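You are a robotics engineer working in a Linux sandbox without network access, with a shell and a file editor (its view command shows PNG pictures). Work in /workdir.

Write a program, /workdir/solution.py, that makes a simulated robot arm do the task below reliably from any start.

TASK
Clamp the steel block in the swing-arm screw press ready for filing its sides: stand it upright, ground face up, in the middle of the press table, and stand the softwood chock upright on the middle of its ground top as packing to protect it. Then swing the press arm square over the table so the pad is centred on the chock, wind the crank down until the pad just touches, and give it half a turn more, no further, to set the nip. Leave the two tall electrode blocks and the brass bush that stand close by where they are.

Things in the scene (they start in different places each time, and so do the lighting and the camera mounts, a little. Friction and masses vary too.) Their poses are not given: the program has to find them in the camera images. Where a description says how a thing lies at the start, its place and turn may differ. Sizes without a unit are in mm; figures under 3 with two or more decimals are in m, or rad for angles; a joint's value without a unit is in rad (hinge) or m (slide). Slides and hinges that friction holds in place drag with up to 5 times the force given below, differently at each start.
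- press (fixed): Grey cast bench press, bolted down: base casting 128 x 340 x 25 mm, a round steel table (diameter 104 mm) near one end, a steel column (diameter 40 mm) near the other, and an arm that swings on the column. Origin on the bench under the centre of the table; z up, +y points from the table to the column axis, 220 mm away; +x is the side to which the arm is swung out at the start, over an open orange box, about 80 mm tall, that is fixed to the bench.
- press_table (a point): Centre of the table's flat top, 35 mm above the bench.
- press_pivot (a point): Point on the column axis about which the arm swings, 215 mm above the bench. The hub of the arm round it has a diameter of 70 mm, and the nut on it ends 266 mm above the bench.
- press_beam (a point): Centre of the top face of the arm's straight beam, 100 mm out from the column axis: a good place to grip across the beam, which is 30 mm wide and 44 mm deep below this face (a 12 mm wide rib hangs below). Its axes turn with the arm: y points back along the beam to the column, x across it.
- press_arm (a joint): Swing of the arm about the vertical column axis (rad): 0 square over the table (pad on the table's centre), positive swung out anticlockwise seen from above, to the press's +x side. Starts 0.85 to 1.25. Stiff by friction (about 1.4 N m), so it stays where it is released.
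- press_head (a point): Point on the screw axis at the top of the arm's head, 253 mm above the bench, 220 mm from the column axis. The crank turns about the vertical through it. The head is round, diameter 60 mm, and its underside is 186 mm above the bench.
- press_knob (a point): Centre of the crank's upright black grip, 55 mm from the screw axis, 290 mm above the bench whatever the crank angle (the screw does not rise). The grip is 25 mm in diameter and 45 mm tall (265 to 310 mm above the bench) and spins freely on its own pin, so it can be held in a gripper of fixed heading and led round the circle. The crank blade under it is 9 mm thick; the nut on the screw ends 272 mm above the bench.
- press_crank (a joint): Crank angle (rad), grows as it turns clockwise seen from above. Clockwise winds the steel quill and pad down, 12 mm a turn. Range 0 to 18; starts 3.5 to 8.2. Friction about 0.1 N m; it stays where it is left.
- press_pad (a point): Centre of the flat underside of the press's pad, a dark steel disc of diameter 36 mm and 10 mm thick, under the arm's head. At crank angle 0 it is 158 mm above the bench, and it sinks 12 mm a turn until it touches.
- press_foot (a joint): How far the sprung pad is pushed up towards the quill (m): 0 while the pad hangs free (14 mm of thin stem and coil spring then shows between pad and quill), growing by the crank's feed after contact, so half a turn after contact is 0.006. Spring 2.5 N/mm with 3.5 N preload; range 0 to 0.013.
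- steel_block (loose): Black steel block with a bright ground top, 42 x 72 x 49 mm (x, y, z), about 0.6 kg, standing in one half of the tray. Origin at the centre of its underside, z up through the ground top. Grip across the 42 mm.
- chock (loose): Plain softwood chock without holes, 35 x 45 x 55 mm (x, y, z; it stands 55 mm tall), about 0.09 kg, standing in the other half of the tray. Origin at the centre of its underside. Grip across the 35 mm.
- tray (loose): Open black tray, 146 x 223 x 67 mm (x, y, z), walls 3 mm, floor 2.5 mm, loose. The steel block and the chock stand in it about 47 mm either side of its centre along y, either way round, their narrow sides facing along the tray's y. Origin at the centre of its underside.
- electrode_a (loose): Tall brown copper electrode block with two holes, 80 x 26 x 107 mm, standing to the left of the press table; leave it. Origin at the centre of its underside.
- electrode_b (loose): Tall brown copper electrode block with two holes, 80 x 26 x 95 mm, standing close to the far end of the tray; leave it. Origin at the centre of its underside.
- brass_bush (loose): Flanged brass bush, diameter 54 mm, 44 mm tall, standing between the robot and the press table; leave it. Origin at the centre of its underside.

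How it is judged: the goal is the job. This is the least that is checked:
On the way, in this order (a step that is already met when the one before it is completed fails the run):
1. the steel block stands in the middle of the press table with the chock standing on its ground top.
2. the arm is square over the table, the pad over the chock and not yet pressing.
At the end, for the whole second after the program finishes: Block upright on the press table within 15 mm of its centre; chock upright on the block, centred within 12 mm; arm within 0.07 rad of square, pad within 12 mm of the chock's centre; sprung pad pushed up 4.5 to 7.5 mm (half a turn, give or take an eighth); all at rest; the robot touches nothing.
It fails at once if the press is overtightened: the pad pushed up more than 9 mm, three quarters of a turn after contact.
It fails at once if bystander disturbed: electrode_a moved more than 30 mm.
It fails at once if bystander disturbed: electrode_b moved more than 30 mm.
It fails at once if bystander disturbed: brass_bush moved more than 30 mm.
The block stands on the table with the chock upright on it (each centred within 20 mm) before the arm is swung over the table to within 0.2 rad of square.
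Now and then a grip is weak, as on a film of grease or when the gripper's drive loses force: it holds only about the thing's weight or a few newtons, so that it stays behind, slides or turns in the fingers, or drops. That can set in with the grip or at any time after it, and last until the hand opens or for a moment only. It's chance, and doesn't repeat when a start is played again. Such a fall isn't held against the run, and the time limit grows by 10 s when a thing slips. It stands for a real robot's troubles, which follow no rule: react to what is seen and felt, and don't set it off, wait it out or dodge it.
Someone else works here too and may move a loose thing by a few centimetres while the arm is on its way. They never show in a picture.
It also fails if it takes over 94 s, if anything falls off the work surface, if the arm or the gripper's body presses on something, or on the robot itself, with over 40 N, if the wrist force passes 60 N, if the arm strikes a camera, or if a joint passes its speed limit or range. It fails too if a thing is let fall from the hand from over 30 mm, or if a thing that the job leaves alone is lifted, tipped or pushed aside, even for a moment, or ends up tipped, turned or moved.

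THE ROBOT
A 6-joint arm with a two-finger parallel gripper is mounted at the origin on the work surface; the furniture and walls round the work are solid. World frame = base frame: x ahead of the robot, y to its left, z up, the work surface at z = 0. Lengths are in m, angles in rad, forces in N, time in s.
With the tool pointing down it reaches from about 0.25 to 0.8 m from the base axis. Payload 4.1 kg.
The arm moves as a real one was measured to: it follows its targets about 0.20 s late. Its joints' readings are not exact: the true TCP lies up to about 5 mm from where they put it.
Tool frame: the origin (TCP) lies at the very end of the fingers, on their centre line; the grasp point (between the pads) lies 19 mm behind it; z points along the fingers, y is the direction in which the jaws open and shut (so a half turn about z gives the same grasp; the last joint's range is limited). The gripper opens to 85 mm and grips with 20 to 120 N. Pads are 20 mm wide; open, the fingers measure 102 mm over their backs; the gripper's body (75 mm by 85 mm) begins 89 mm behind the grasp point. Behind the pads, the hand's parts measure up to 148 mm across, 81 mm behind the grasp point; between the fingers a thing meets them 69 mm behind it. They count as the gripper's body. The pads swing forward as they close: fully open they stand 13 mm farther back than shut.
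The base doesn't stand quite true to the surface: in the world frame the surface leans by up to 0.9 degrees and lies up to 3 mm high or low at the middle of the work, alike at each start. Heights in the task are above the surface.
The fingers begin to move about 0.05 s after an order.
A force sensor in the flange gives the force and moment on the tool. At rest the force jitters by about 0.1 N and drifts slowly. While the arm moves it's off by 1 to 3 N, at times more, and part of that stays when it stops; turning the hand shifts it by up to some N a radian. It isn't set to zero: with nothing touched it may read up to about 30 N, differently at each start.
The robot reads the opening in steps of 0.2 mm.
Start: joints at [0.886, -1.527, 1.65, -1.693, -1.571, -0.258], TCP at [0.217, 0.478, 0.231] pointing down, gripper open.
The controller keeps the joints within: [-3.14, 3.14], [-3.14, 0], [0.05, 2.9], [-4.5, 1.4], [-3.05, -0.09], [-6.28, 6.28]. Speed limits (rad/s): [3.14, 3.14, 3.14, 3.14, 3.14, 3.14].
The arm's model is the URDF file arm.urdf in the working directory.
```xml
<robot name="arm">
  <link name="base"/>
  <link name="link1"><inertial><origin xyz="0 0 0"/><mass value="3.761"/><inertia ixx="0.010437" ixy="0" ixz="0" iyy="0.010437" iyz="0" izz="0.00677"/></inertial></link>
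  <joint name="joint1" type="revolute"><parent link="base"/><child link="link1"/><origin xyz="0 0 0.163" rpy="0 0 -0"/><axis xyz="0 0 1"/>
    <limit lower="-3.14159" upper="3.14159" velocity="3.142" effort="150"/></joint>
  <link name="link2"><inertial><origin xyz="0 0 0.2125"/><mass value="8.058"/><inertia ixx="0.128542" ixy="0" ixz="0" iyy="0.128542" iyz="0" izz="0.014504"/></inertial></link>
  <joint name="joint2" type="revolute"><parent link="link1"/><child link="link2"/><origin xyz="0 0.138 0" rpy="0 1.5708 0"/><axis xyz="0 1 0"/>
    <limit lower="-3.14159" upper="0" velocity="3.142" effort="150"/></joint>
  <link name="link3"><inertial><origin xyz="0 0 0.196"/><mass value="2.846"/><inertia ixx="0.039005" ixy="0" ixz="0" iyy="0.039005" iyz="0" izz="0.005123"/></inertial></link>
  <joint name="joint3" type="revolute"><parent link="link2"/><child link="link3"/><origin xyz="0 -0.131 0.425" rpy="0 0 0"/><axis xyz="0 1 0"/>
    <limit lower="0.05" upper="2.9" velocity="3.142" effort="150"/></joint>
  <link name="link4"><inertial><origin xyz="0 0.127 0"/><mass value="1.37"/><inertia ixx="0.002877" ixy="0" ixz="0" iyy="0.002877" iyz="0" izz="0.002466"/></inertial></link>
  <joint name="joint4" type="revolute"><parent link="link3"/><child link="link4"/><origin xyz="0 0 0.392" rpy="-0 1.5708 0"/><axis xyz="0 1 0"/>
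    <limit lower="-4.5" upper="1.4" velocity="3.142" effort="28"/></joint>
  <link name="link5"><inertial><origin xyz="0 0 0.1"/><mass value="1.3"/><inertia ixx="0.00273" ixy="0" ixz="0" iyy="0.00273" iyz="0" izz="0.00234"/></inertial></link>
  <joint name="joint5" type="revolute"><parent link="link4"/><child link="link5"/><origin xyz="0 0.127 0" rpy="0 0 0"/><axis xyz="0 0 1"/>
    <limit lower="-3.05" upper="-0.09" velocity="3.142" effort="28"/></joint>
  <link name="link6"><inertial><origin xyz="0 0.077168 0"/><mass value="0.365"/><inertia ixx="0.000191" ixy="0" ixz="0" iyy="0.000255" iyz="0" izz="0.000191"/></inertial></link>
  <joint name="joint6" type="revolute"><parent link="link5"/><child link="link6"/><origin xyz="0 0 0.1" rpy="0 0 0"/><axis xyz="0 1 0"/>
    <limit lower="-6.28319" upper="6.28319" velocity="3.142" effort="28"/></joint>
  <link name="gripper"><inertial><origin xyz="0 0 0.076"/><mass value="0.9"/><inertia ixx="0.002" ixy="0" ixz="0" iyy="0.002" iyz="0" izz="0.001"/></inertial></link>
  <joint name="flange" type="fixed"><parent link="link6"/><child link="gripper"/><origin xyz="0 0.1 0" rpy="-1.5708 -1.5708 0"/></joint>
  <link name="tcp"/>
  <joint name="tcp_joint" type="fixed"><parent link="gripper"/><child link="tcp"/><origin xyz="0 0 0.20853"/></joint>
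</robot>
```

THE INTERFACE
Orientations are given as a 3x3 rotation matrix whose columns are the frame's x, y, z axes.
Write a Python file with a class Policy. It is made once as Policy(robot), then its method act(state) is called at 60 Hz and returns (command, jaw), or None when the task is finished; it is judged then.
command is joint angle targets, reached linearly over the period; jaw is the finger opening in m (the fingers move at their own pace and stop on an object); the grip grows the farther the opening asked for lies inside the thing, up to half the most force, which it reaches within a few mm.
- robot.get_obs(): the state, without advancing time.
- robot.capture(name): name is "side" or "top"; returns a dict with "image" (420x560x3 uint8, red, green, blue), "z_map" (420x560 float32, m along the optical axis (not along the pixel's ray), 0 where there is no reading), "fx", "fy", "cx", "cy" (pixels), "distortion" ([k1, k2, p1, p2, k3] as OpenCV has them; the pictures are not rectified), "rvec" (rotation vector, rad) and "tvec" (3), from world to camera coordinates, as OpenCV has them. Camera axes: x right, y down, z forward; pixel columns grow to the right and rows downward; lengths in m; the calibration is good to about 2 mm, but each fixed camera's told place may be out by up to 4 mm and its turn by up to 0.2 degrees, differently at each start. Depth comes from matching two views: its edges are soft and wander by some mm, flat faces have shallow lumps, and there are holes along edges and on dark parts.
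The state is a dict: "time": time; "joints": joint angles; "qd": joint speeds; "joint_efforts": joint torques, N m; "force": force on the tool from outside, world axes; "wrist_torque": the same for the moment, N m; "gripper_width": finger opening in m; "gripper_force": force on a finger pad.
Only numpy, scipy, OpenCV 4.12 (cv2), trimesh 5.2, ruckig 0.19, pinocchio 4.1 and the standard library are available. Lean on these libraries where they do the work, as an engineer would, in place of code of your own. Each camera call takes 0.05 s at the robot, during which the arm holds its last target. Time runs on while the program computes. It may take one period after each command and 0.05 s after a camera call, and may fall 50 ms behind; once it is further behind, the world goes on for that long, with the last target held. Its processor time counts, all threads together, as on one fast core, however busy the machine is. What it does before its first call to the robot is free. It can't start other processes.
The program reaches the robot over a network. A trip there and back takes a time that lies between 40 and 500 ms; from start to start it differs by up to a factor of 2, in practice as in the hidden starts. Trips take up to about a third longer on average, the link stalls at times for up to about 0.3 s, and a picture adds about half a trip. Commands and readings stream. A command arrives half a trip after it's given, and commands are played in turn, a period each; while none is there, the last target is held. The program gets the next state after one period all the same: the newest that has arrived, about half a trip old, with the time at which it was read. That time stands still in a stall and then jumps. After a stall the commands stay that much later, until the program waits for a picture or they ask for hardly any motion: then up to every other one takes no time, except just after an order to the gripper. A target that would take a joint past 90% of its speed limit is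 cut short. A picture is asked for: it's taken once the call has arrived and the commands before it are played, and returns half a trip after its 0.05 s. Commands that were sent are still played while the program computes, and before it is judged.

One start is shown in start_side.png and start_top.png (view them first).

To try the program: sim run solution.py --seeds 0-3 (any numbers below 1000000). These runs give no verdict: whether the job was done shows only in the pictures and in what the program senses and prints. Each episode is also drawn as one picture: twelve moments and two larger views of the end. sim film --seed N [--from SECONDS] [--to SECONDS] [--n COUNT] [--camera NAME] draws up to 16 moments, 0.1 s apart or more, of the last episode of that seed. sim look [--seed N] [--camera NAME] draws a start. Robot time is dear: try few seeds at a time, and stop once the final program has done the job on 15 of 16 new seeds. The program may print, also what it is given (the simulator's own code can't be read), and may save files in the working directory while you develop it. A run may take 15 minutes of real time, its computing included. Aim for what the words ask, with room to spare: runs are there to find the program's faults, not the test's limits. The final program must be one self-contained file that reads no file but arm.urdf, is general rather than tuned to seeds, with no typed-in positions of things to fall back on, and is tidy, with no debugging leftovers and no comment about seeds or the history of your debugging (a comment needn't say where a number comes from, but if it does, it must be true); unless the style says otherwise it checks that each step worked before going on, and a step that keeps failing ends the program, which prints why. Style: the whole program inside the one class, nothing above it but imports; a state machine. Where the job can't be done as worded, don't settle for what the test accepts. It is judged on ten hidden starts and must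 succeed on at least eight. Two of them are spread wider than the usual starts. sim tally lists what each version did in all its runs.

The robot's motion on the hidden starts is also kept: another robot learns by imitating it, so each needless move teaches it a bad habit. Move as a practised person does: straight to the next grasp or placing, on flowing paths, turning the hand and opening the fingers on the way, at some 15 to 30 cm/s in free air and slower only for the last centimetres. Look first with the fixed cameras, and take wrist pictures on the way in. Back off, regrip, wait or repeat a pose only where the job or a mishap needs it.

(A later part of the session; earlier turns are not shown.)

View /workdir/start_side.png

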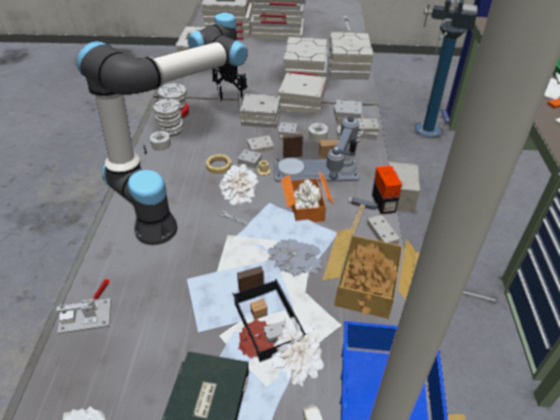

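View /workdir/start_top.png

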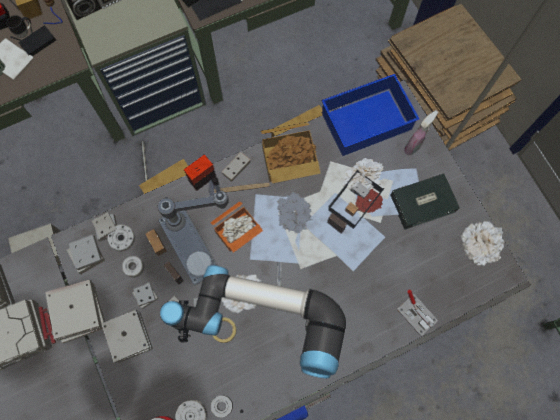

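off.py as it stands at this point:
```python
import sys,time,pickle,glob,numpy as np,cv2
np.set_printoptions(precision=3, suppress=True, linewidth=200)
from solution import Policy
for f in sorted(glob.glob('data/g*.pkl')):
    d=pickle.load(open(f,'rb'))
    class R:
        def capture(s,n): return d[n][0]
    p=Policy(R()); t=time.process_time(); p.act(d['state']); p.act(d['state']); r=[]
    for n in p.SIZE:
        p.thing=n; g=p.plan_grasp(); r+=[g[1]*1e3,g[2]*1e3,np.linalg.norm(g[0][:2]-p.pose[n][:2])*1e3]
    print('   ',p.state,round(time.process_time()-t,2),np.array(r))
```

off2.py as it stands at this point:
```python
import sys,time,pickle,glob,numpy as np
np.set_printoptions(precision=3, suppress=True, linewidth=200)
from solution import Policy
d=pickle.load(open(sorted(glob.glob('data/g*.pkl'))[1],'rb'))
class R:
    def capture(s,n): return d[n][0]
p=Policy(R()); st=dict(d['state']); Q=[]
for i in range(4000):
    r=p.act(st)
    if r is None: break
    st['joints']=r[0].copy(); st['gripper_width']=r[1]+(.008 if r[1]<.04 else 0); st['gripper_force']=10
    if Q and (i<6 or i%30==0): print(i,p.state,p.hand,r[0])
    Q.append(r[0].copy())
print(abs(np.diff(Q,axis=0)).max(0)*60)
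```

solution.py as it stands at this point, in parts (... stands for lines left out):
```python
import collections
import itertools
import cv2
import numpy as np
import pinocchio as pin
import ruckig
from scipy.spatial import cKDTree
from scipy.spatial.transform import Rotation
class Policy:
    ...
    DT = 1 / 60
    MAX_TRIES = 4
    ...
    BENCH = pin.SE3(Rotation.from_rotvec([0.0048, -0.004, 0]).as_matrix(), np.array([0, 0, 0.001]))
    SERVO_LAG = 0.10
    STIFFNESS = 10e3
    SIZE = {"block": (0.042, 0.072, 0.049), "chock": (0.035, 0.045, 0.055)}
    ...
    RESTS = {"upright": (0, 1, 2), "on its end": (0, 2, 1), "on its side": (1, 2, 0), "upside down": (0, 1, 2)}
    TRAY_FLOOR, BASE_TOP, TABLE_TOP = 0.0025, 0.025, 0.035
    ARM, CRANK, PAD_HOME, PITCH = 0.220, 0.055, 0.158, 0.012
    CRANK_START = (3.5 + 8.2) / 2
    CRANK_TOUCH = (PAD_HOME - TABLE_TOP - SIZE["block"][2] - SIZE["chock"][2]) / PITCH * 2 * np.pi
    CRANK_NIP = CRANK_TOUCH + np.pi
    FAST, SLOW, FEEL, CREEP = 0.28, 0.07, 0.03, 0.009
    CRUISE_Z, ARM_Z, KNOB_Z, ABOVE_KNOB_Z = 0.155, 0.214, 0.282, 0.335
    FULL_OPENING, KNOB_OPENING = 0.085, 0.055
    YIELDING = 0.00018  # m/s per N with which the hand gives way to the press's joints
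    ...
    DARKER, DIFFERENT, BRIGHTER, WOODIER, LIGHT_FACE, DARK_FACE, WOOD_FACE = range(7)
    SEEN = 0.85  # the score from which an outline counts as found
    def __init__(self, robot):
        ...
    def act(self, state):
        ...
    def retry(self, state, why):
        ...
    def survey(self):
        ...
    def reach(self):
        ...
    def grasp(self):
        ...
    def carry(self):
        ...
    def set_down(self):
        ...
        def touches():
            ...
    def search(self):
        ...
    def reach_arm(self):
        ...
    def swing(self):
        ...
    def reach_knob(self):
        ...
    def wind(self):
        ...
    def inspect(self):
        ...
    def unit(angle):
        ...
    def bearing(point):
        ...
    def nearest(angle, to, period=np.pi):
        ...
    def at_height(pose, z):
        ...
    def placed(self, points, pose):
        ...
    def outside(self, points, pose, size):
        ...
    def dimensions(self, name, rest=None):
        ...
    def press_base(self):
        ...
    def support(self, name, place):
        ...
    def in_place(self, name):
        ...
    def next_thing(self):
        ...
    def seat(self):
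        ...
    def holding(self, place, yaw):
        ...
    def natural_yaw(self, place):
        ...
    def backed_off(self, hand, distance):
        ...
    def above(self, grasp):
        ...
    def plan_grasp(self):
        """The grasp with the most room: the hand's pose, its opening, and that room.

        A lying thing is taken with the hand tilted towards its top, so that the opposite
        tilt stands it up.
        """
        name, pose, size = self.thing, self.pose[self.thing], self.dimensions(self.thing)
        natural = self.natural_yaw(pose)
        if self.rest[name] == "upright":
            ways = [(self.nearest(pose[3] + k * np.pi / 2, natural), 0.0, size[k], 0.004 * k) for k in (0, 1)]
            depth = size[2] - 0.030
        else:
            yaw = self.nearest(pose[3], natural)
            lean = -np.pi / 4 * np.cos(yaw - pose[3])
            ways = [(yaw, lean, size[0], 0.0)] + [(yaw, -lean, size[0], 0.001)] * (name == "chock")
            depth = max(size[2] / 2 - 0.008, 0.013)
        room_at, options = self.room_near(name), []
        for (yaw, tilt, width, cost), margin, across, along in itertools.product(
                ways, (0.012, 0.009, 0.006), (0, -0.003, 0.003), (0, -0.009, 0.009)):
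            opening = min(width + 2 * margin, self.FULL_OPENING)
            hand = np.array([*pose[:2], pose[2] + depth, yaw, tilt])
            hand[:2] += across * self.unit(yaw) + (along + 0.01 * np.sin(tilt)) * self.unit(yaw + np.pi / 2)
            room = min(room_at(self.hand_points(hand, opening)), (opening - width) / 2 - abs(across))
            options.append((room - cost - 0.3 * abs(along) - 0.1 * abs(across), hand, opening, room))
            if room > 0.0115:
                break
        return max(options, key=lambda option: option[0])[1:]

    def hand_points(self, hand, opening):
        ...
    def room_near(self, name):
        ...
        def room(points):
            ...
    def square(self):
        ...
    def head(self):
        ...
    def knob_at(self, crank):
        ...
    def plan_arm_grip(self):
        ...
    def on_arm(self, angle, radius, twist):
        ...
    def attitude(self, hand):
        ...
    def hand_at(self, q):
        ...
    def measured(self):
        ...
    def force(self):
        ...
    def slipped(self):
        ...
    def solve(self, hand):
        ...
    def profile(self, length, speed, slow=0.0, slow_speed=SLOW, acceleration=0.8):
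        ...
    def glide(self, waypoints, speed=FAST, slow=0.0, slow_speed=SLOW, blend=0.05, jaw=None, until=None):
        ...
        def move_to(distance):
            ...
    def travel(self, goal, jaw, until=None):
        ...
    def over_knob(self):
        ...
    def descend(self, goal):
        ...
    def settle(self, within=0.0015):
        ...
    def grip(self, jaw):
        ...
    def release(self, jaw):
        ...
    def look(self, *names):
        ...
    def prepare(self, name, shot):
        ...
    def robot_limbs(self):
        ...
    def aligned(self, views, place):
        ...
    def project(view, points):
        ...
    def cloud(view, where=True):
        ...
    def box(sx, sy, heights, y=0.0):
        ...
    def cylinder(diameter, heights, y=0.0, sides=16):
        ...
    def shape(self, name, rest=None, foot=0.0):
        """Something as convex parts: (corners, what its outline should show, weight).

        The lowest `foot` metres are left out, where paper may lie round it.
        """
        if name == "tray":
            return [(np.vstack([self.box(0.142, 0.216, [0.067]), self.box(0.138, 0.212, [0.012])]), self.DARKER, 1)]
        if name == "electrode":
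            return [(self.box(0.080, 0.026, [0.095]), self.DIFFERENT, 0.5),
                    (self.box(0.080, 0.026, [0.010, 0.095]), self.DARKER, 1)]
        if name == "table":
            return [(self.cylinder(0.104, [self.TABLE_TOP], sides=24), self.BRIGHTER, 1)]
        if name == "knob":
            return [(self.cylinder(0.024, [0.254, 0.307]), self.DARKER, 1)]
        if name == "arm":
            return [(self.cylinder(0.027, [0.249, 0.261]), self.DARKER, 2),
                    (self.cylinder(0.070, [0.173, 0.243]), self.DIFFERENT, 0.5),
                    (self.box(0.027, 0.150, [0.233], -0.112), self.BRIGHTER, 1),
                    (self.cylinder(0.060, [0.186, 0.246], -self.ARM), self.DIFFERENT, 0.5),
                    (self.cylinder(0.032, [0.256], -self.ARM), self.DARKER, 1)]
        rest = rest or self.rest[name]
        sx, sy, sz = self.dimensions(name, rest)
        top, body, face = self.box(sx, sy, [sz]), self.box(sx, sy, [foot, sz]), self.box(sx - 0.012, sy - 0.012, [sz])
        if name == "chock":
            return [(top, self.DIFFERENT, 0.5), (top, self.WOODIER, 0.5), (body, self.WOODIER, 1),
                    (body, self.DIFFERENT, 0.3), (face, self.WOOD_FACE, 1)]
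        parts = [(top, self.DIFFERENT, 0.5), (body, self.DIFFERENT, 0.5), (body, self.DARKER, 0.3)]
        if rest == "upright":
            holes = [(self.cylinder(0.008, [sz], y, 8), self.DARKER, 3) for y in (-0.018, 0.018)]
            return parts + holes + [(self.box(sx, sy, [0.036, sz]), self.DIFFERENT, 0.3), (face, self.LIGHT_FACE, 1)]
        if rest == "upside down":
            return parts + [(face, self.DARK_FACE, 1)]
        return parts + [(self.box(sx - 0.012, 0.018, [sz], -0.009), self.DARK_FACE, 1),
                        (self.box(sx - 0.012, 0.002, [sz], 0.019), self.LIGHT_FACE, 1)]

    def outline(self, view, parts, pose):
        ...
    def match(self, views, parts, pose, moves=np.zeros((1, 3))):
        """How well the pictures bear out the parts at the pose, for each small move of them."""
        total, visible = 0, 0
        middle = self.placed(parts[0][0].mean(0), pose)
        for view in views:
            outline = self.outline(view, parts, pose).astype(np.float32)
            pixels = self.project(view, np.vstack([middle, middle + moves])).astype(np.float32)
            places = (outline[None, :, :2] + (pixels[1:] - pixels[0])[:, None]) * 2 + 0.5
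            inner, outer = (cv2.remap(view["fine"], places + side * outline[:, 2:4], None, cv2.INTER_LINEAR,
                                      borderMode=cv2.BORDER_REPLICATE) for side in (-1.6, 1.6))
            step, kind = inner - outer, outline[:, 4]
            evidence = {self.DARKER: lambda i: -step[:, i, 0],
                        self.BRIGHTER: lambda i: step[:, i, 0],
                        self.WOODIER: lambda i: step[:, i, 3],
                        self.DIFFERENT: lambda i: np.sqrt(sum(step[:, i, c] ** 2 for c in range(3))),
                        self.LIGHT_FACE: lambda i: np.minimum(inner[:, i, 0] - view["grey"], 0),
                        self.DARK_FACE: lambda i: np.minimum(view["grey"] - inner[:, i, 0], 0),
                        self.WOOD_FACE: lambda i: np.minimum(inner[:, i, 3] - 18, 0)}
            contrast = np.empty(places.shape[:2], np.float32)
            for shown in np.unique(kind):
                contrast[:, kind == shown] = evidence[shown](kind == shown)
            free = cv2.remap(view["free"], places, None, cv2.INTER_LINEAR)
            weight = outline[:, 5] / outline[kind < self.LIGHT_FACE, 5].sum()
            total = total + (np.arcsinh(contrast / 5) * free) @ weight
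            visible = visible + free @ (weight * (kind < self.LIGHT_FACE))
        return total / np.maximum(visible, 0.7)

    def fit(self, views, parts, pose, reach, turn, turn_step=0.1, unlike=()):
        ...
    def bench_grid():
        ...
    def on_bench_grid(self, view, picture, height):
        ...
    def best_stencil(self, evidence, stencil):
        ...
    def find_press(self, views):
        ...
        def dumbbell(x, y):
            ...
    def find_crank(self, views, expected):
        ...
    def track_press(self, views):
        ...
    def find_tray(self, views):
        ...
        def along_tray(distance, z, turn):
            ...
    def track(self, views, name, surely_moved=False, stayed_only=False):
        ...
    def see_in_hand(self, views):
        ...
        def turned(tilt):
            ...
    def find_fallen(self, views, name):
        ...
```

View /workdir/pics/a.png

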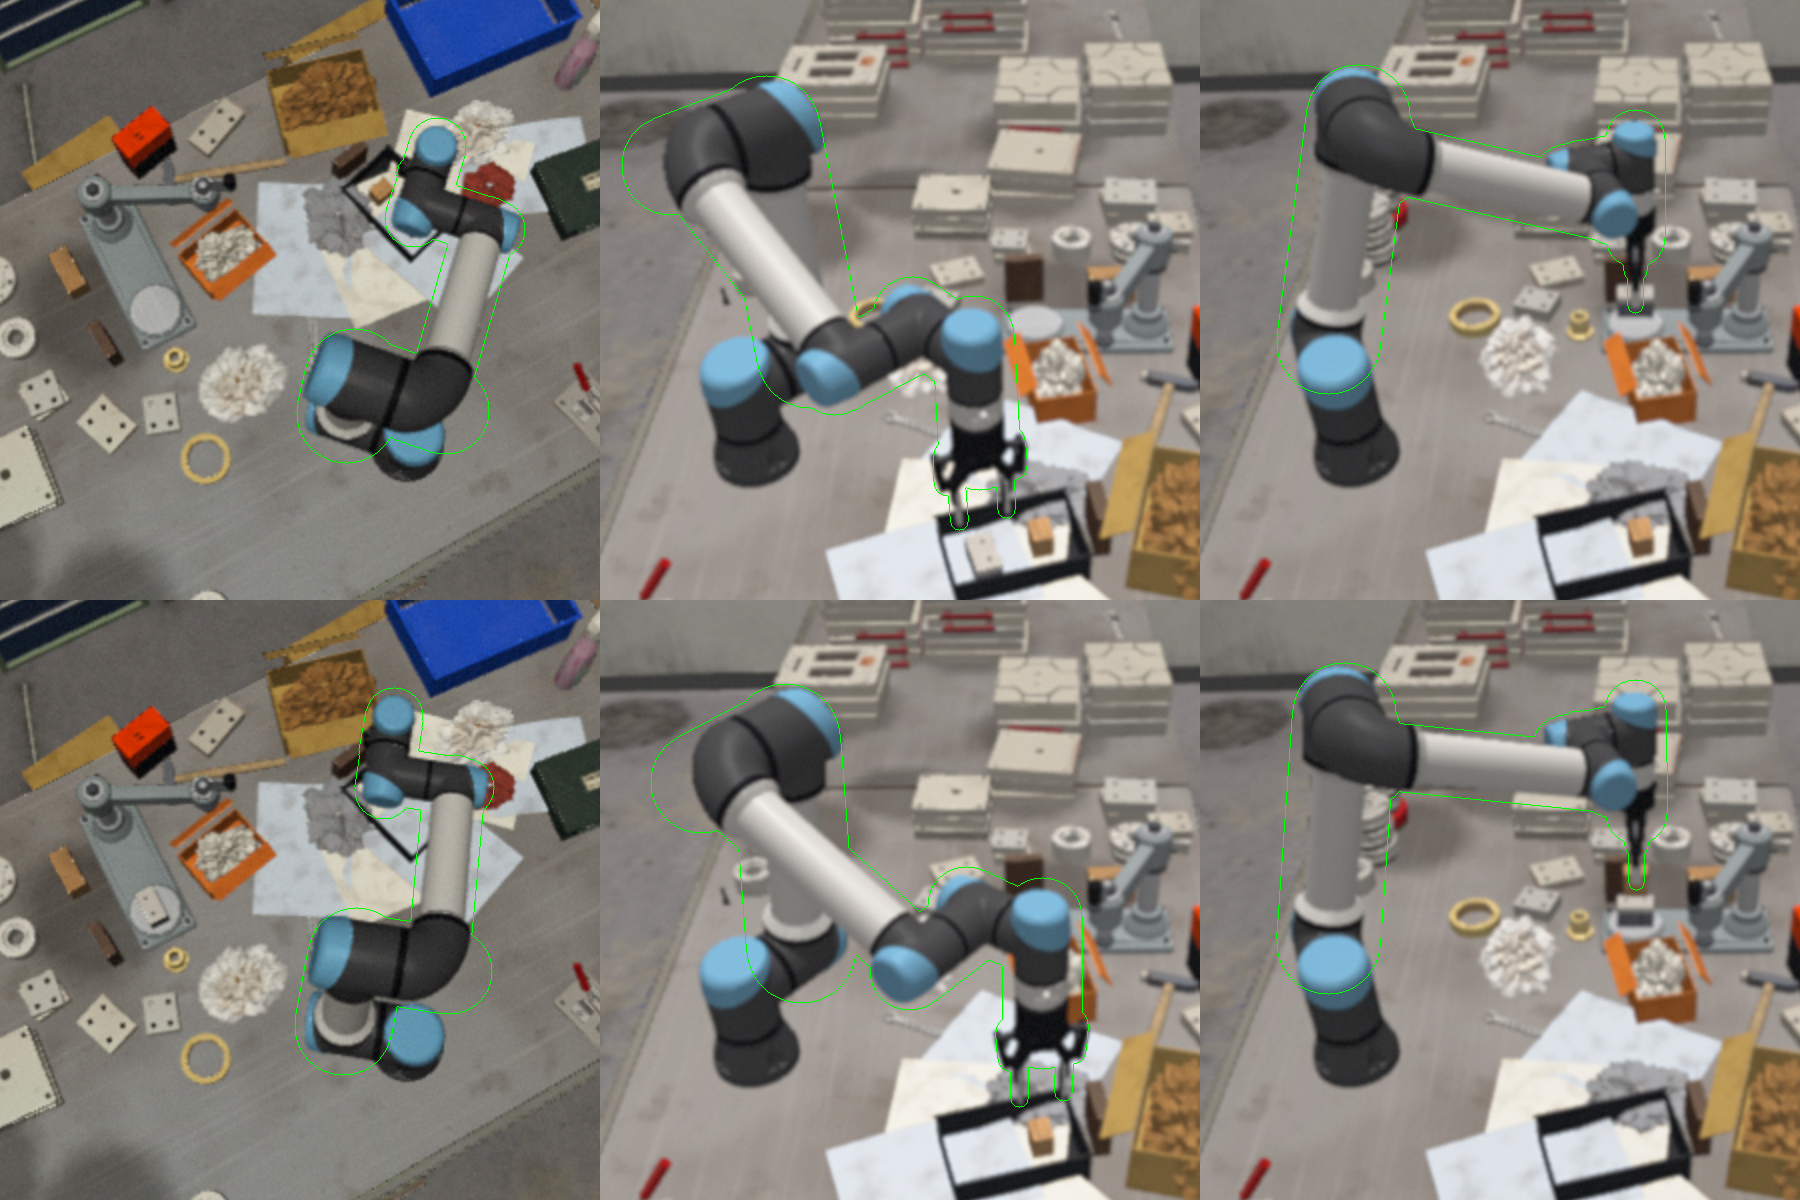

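```bash
cd /workdir; python3 - <<'E'
t=open('solution.py').read()
t=t.replace("lambda i: np.minimum(inner[:, i, 0] - view[\"grey\"], 0),","lambda i: np.minimum(inner[:, i, 0] - view[\"grey\"], 18 - inner[:, i, 3]).clip(max=0),")
t=t.replace("depth = size[2] - 0.030","depth = size[2] - 0.028")
open('solution.py','w').write(t)
E
export OMP_NUM_THREADS=1 OPENBLAS_NUM_THREADS=1; python3 off.py | grep tray | cut -c37-80 | head -8; sed -i "s/(.008 if r\[1\]<.04 else 0)/(.005 if r[1]<.04 else 0)/; s/gripper_force'\]=10/gripper_force']=20/; s/(i<6 or i%30==0)/(i%60==0)/" off2.py; python3 off2.py
```

```text
 2.6   1.79  1.73 -0.07  0.73  1.27] [-7.4 4
2.73 2.47 1.88 0.2  0.88 1.33] [  8.1 -49.2 
 2.41  1.83  1.76 -0.08  0.72  0.71] [ 5.4 4
 2.55  2.08  1.72 -0.01  0.57  1.38] [ -4.  
 2.53  1.49  1.45 -0.14  0.76  1.29] [ 2.3 4
 2.36  2.14  1.39 -0.11  0.86  1.13] [-11.2 
 2.51  1.81  1.39 -0.06  0.81  1.36] [ 10.3 
 2.54  2.36  1.61 -0.06  0.84  1.48] [ -5.  
press [0.497 0.335] [-1.581  1.107  7.838] [1.9  1.68 1.73 1.37] 0.22054399295706154
tray [ 0.453 -0.236  0.     1.828] [2.73 2.47 1.88 0.2  0.88 1.33] [  8.1 -49.2  84.9] [-6.4 45.3 93.2] set()
60 reach [ 0.264  0.305  0.21  -0.997  0.   ] [ 0.456 -1.867  1.996 -1.699 -1.571 -0.041]
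120 reach [ 0.326  0.071  0.187 -1.765  0.   ] [-0.275 -2.017  2.147 -1.701 -1.571 -0.003]
180 reach [ 0.388 -0.164  0.164 -2.534  0.   ] [-0.76  -1.716  2.006 -1.861 -1.571  0.28 ]
track tray 2.52 2.52
track block 1.14 1.14
track chock 1.88 1.88
240 grasp [ 0.411 -0.253  0.109 -2.829  0.   ] [-0.835 -1.532  2.015 -2.054 -1.571  0.423]
300 grasp [ 0.411 -0.253  0.035 -2.829  0.   ] [-0.834 -1.439  2.105 -2.237 -1.571  0.424]
360 carry [ 0.411 -0.253  0.082 -2.829  0.   ] [-0.835 -1.55   1.994 -2.015 -1.571  0.423]
420 carry [ 0.42  -0.042  0.155 -2.388  0.   ] [-0.365 -1.752  2.05  -1.868 -1.571  0.397]
480 carry [ 0.449  0.217  0.155 -1.841  0.   ] [ 0.223 -1.508  1.82  -1.882 -1.571  0.44 ]
in hand [ 16.938 -36.072   0.      0.   ] 0.03182295709848404 [0.333 0.275 0.188 0.291 0.375 0.406]
540 set_down [ 0.497  0.335  0.084 -1.581  0.   ] [ 0.368 -1.258  1.709 -2.022 -1.571  0.378]
600 set_down [ 0.497  0.335  0.072 -1.581  0.   ] [ 0.368 -1.245  1.726 -2.051 -1.571  0.378]
660 set_down [ 0.497  0.335  0.063 -1.581  0.   ] [ 0.368 -1.235  1.737 -2.073 -1.571  0.378]
720 set_down [ 0.497  0.335  0.054 -1.581  0.   ] [ 0.368 -1.224  1.749 -2.095 -1.571  0.378]
touch False -10.000016512221183
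The block was not felt to touch; the next look will show how it stands.
780 reach [ 0.497  0.335  0.046 -1.581  0.   ] [ 0.368 -1.215  1.757 -2.113 -1.571  0.378]
840 reach [ 0.459  0.229  0.155 -1.848  0.   ] [ 0.153 -1.564  1.879 -1.885 -1.571  0.492]
900 reach [ 0.459 -0.02   0.155 -2.479  0.   ] [-0.392 -1.636  1.95  -1.885 -1.571  0.579]
960 reach [ 0.499 -0.215  0.13  -2.973  0.   ] [-0.658 -1.424  1.804 -1.951 -1.571  0.744]
track tray 2.52 2.53
placed block [-25.784  25.012] 0.4761154055595398 vs hand [-25.784  25.012]
Trying again: the block is not where it was.
track block 0.25 0.25
  moved? [-40.1    33.863   0.     88.889] 0.6125465035438538 0.5354853
1020 search [ 0.437 -0.086  0.188 -2.685  0.   ] [-0.467 -1.751  1.949 -1.769 -1.571  0.595]
1080 search [ 0.34   0.119  0.239 -2.228  0.   ] [-0.035 -1.956  1.968 -1.583 -1.571  0.611]
  fallen? [0.484 0.308 0.035 1.311] upright 0.45
  fallen? [0.492 0.308 0.035 3.111] on its end 0.0
  fallen? [ 0.478  0.348  0.035 -3.022] on its side -0.09
  fallen? [ 0.476  0.362  0.035 -1.622] upside down -0.01
  fallen? [ 0.079 -0.774  0.     0.311] upright 0.75
  fallen? [ 0.118 -0.744  0.    -2.844] on its end 0.43
  fallen? [ 0.12  -0.746  0.    -1.244] on its side 0.33
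  fallen? [ 0.116 -0.742  0.     0.378] upside down 0.25
  fallen? [ 0.079 -0.774  0.     0.311] upright 0.75
  fallen? [ 0.118 -0.744  0.    -2.844] on its end 0.43
  fallen? [ 0.12  -0.746  0.    -1.244] on its side 0.33
  fallen? [ 0.116 -0.742  0.     0.378] upside down 0.25
  fallen? [ 0.079 -0.774  0.     0.311] upright 0.75
  fallen? [ 0.118 -0.744  0.    -2.844] on its end 0.43
  fallen? [ 0.12  -0.746  0.    -1.244] on its side 0.33
  fallen? [ 0.116 -0.742  0.     0.378] upside down 0.25
Trying again: the block is not to be seen.
track block 0.12 0.12
  moved? [-31.147 -44.769   0.     77.778] 0.5397558808326721 -0.012722373
1140 search [ 0.324 -0.021  0.24  -2.634  0.   ] [-0.575 -2.057  2.027 -1.541 -1.571  0.56 ]
  fallen? [0.484 0.308 0.035 1.311] upright 0.45
  fallen? [0.492 0.308 0.035 3.111] on its end 0.0
  fallen? [ 0.478  0.348  0.035 -3.022] on its side -0.09
  fallen? [ 0.476  0.362  0.035 -1.622] upside down -0.01
  fallen? [ 0.079 -0.774  0.     0.311] upright 0.75
  fallen? [ 0.118 -0.744  0.    -2.844] on its end 0.43
  fallen? [ 0.12  -0.746  0.    -1.244] on its side 0.33
  fallen? [ 0.116 -0.742  0.     0.378] upside down 0.25
  fallen? [ 0.079 -0.774  0.     0.311] upright 0.75
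  fallen? [ 0.118 -0.744  0.    -2.844] on its end 0.43
  fallen? [ 0.12  -0.746  0.    -1.244] on its side 0.33
  fallen? [ 0.116 -0.742  0.     0.378] upside down 0.25
  fallen? [ 0.079 -0.774  0.     0.311] upright 0.75
  fallen? [ 0.118 -0.744  0.    -2.844] on its end 0.43
  fallen? [ 0.12  -0.746  0.    -1.244] on its side 0.33
  fallen? [ 0.116 -0.742  0.     0.378] upside down 0.25
Trying again: the block is not to be seen.
track block 0.12 0.12
  moved? [-31.147 -44.769   0.     77.778] 0.5397558808326721 -0.012722373
1200 search [ 0.305 -0.19   0.24  -3.123  0.   ] [-0.943 -1.952  1.971 -1.59  -1.571  0.609]
1260 search [ 0.341 -0.001  0.24  -2.574  0.   ] [-0.333 -1.996  1.994 -1.569 -1.571  0.599]
  fallen? [0.484 0.308 0.035 1.311] upright 0.45
  fallen? [0.492 0.308 0.035 3.111] on its end 0.0
  fallen? [ 0.478  0.348  0.035 -3.022] on its side -0.09
  fallen? [ 0.476  0.362  0.035 -1.622] upside down -0.01
  fallen? [ 0.079 -0.774  0.     0.311] upright 0.75
  fallen? [ 0.118 -0.744  0.    -2.844] on its end 0.43
  fallen? [ 0.12  -0.746  0.    -1.244] on its side 0.33
  fallen? [ 0.116 -0.742  0.     0.378] upside down 0.25
  fallen? [ 0.079 -0.774  0.     0.311] upright 0.75
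  fallen? [ 0.118 -0.744  0.    -2.844] on its end 0.43
  fallen? [ 0.12  -0.746  0.    -1.244] on its side 0.33
  fallen? [ 0.116 -0.742  0.     0.378] upside down 0.25
  fallen? [ 0.079 -0.774  0.     0.311] upright 0.75
  fallen? [ 0.118 -0.744  0.    -2.844] on its end 0.43
  fallen? [ 0.12  -0.746  0.    -1.244] on its side 0.33
  fallen? [ 0.116 -0.742  0.     0.378] upside down 0.25
Trying again: the block is not to be seen.
track block 0.12 0.12
  moved? [-31.147 -44.769   0.     77.778] 0.5397558808326721 -0.012722373
1320 search [ 0.33   0.106  0.24  -2.248  0.   ] [-0.033 -2.01   2.    -1.562 -1.571  0.578]
1380 search [ 0.213  0.29   0.24  -1.629  0.   ] [ 0.568 -1.953  1.967 -1.585 -1.571  0.612]
  fallen? [0.484 0.308 0.035 1.311] upright 0.45
  fallen? [0.492 0.308 0.035 3.111] on its end 0.0
  fallen? [ 0.478  0.348  0.035 -3.022] on its side -0.09
  fallen? [ 0.476  0.362  0.035 -1.622] upside down -0.01
  fallen? [ 0.079 -0.774  0.     0.311] upright 0.75
  fallen? [ 0.118 -0.744  0.    -2.844] on its end 0.43
  fallen? [ 0.12  -0.746  0.    -1.244] on its side 0.33
  fallen? [ 0.116 -0.742  0.     0.378] upside down 0.25
  fallen? [ 0.079 -0.774  0.     0.311] upright 0.75
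  fallen? [ 0.118 -0.744  0.    -2.844] on its end 0.43
  fallen? [ 0.12  -0.746  0.    -1.244] on its side 0.33
  fallen? [ 0.116 -0.742  0.     0.378] upside down 0.25
  fallen? [ 0.079 -0.774  0.     0.311] upright 0.75
  fallen? [ 0.118 -0.744  0.    -2.844] on its end 0.43
  fallen? [ 0.12  -0.746  0.    -1.244] on its side 0.33
  fallen? [ 0.116 -0.742  0.     0.378] upside down 0.25
Giving up: the block is not to be seen.
[0.881 0.69  0.828 0.932 0.    0.531]
```

```bash
cd /workdir; sed -i 's/(face, self.LIGHT_FACE, 1)/(face, self.LIGHT_FACE, 2)/' solution.py; cat solution.py tail.py > dev.py; time sim run dev.py --seeds 0-3
```

```text
seed 0: ran (39.14 s, 1.68 s of it while the program computed)
  peaks (forces smoothed over 0.04 s; joint_speed as a share of its limit): {'wrist_N': 19.32, 'joint_speed': 0.43}
  printed:
    LOG /workdir/logs/1799218380_1760.pkl
    0.00 survey
    press [0.497 0.335] [-1.58   1.108  7.838] [1.9  1.68 1.73 1.37] 0.2206837469948555
    tray [ 0.453 -0.236  0.     1.827] [2.73 2.47 1.88 0.2  0.59 1.32] [  8.1 -49.3  84.9] [-6.4 45.  93.2] set()
    0.29 reach
    track tray 2.53 2.52
    track block 1.13 1.14
    track chock 1.89 1.88
    4.67 grasp
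    7.00 carry
    in hand [-1.288  1.312  0.     0.   ] 1.3228498697280884 [0.758 0.888 1.109 1.18  0.874 0.769]
    10.48 set_down
    touch True 0.19337025076043152
    11.88 reach
    track tray 2.54 2.54
    placed block [3.038 3.971] 1.2148264646530151 vs hand [1.747 4.894]
    track chock 1.8 1.8
    14.99 grasp
    17.46 carry
    track block 1.34 0.0
    in hand [ 0.584 -1.706  0.     0.   ] 1.5363898277282715 [0.895 1.082 1.365 1.275 1.015 0.912]
    20.68 set_down
    touch True 0.35943842935226566
    22.07 reach_arm
    track press [ 1.104 -0.004  1.508 -0.012]
    placed chock [ 2.19  -1.021] 1.8408303260803223 vs hand [1.318 1.898]
    track block 0.67 1.21
      moved? [  0.333  -8.72    0.    -77.778] 0.7231754660606384 0.1111446
    arm grip 0.168 0.0 0.03
    24.33 swing
    swing give [3.137 1.232] 6.475941771394528 1.0879582175942808
    30.04 reach_knob
    track press [0.016 0.014 1.426 0.098]
    31.53 wind
    wind give [-0.009  1.499]
    36.71 inspect
    track press [ 0.02   0.004  1.405 -0.022]
    track chock 0.63 -0.06
    Clamped: arm +0.020 rad from square, crank 0.50 turn past touching.
    37.49 end
seed 1: ran (37.88 s, 1.0 s of it while the program computed)
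  peaks (forces smoothed over 0.04 s; joint_speed as a share of its limit): {'wrist_N': 14.15, 'joint_speed': 0.43}
  printed:
    LOG /workdir/logs/1799218380_1761.pkl
    0.00 survey
    press [0.48  0.321] [-1.389  1.167  6.398] [1.83 1.42 1.57 1.41] 0.22005390542477427
    tray [ 0.521 -0.199  0.     2.872] [ 2.55  2.08  1.72 -0.02  0.31  1.38] [ -4.  -43.7  90. ] [ 1.4 47.3 91.3] set()
    0.36 reach
    track tray 2.19 2.19
    track block 1.21 1.21
    track chock 1.73 1.73
    4.67 grasp
    7.10 carry
    in hand [-0.186 -0.644  0.     0.   ] 1.384631872177124 [0.623 0.801 1.16  1.169 0.916 0.67 ]
    10.30 set_down
    touch True 0.7613253214929991
    11.68 reach
    track tray 2.13 2.11
    placed block [ 1.504 -0.435] 1.2589777708053589 vs hand [ 1.285 -0.902]
    track chock 1.73 1.74
    14.36 grasp
    16.77 carry
    track block 1.3 0.0
    in hand [-1.359  3.512  0.     0.   ] 1.554816484451294 [0.913 1.047 1.334 1.319 0.99  0.831]
    19.53 set_down
    touch True 0.3670919547877072
    21.02 reach_arm
    track press [1.167 0.    1.464 0.018]
    placed chock [1.822 2.685] 1.8024890422821045 vs hand [0.585 1.674]
    track block 0.9 1.26
    arm grip 0.168 0.0 0.03
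    23.35 swing
    swing give [0.378 0.51 ] 6.999731356622912 1.1759548679126492
    28.29 reach_knob
    track press [ 0.001  0.006  1.173 -0.012]
    29.57 wind
    wind give [-0.755  0.421]
    35.34 inspect
    track press [ 0.005  0.004  1.154 -0.002]
    track chock 0.64 -0.14
    Clamped: arm +0.005 rad from square, crank 0.50 turn past touching.
    36.16 end
seed 2: ran (41.61 s, 1.52 s of it while the program computed)
  peaks (forces smoothed over 0.04 s; joint_speed as a share of its limit): {'wrist_N': 16.15, 'joint_speed': 0.44}
  printed:
    LOG /workdir/logs/1799218380_1763.pkl
    0.00 survey
    press [0.466 0.337] [-1.646  1.199  6.528] [1.7  1.58 1.86 1.63] 0.22009292473790482
    tray [ 0.438 -0.361  0.     1.385] [ 2.6   1.79  1.72 -0.07  0.41  1.27] [-7.4 47.9 95.1] [ -1.9 -42.8  87.5] set()
    0.30 reach
    track tray 2.08 2.08
    track block 0.93 0.96
    track chock 1.7 1.71
    5.33 grasp
    7.65 carry
    in hand [6.455 1.821 0.    0.   ] 1.47538423538208 [0.917 1.169 1.388 1.179 0.903 0.834]
    11.58 set_down
    touch True 0.771785041484993
    12.92 reach
    track tray 2.15 2.03
    placed block [1.125 1.62 ] 1.3917330503463745 vs hand [7.528 2.753]
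    track chock 1.64 1.64
    16.52 grasp
    18.83 carry
    track block 1.41 1.43
    in hand [1.395 5.21  0.    0.   ] 1.6072746515274048 [1.042 1.177 1.388 1.352 1.136 1.032]
    22.65 set_down
    touch True 0.12468910672171207
    24.12 reach_arm
    track press [1.199 0.    1.66  0.018]
    placed chock [2.257 4.674] 1.8117108345031738 vs hand [2.941 7.089]
    track block 0.8 1.39
      moved? [-57.151   2.857   0.    288.889] 0.6386390924453735 0.10040897
    arm grip 0.168 0.0 0.03
    26.51 swing
    swing give [2.467 1.131] 8.87104669811236 1.4903358452828768
    31.99 reach_knob
    track press [-0.015 -0.004  1.514 -0.022]
    33.32 wind
    wind give [ 0.29  -0.665]
    39.13 inspect
    track press [-0.005  0.01   1.53  -0.002]
    track chock 0.65 -0.23
    Clamped: arm -0.005 rad from square, crank 0.50 turn past touching.
    39.96 end
seed 3: ran (44.36 s, 2.92 s of it while the program computed)
  peaks (forces smoothed over 0.04 s; joint_speed as a share of its limit): {'wrist_N': 15.95, 'joint_speed': 0.44}
  printed:
    LOG /workdir/logs/1799218380_1762.pkl
    0.00 survey
    press [0.455 0.322] [-1.501  1.233  4.498] [1.89 1.38 1.56 1.46] 0.2190067648566032
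    tray [ 0.52  -0.38   0.     0.283] [ 2.41  1.82  1.75 -0.08  0.56  0.7 ] [ 5.6 46.7 91.3] [  0. -47.  90.] {'block'}
    0.39 reach
    track tray 2.22 2.2
    track block 0.63 0.64
      moved? [ 49.512   2.315   0.    344.444] 0.7045561671257019 0.5234659
    track chock 1.77 1.77
    5.33 grasp
    8.70 carry
    in hand [-1.036 -9.496  0.     0.   ] 1.286436676979065 [0.735 0.837 1.102 1.145 0.849 0.695]
    12.60 set_down
    touch True 1.1449200977313931
    14.58 reach
    track tray 2.02 2.09
    placed block [ 3.273 -3.78 ] 1.2523658275604248 vs hand [ 1.577 -3.899]
    track chock 1.63 1.17
    17.88 grasp
    20.38 carry
    track block 1.38 1.26
    in hand [1.276 0.39  0.    0.   ] 1.5483578443527222 [0.953 1.112 1.308 1.296 1.017 0.871]
    23.76 set_down
    touch True 0.584026884714664
    25.22 reach_arm
    track press [ 1.225 -0.008  1.491  0.018]
    placed chock [ 2.753 -3.515] 1.8763976097106934 vs hand [ 2.694 -5.525]
    track block 0.78 1.25
      moved? [-56.649  -4.269   0.    122.222] 0.6315874457359314 0.13852975
    arm grip 0.22 0.0 0.06
    27.68 swing
    swing give [1.655 1.3  ] 4.752612057234939 1.0455746525916865
    33.99 reach_knob
    track press [ 0.026  0.018  1.09  -0.032]
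    35.17 wind
    wind give [-0.992  1.46 ]
    41.81 inspect
    track press [ 0.04   0.014  1.249 -0.032]
    track chock 0.59 -0.14
    Clamped: arm +0.040 rad from square, crank 0.49 turn past touching.
    42.62 end
seed 0 drawn, picture: /workdir/pics/film_30_0.png
seed 1 drawn, picture: /workdir/pics/film_30_1.png
seed 2 drawn, picture: /workdir/pics/film_30_2.png
seed 3 drawn, picture: /workdir/pics/film_30_3.png
4 run

real	1m4.140s
user	0m0.029s
sys	0m0.005s
```

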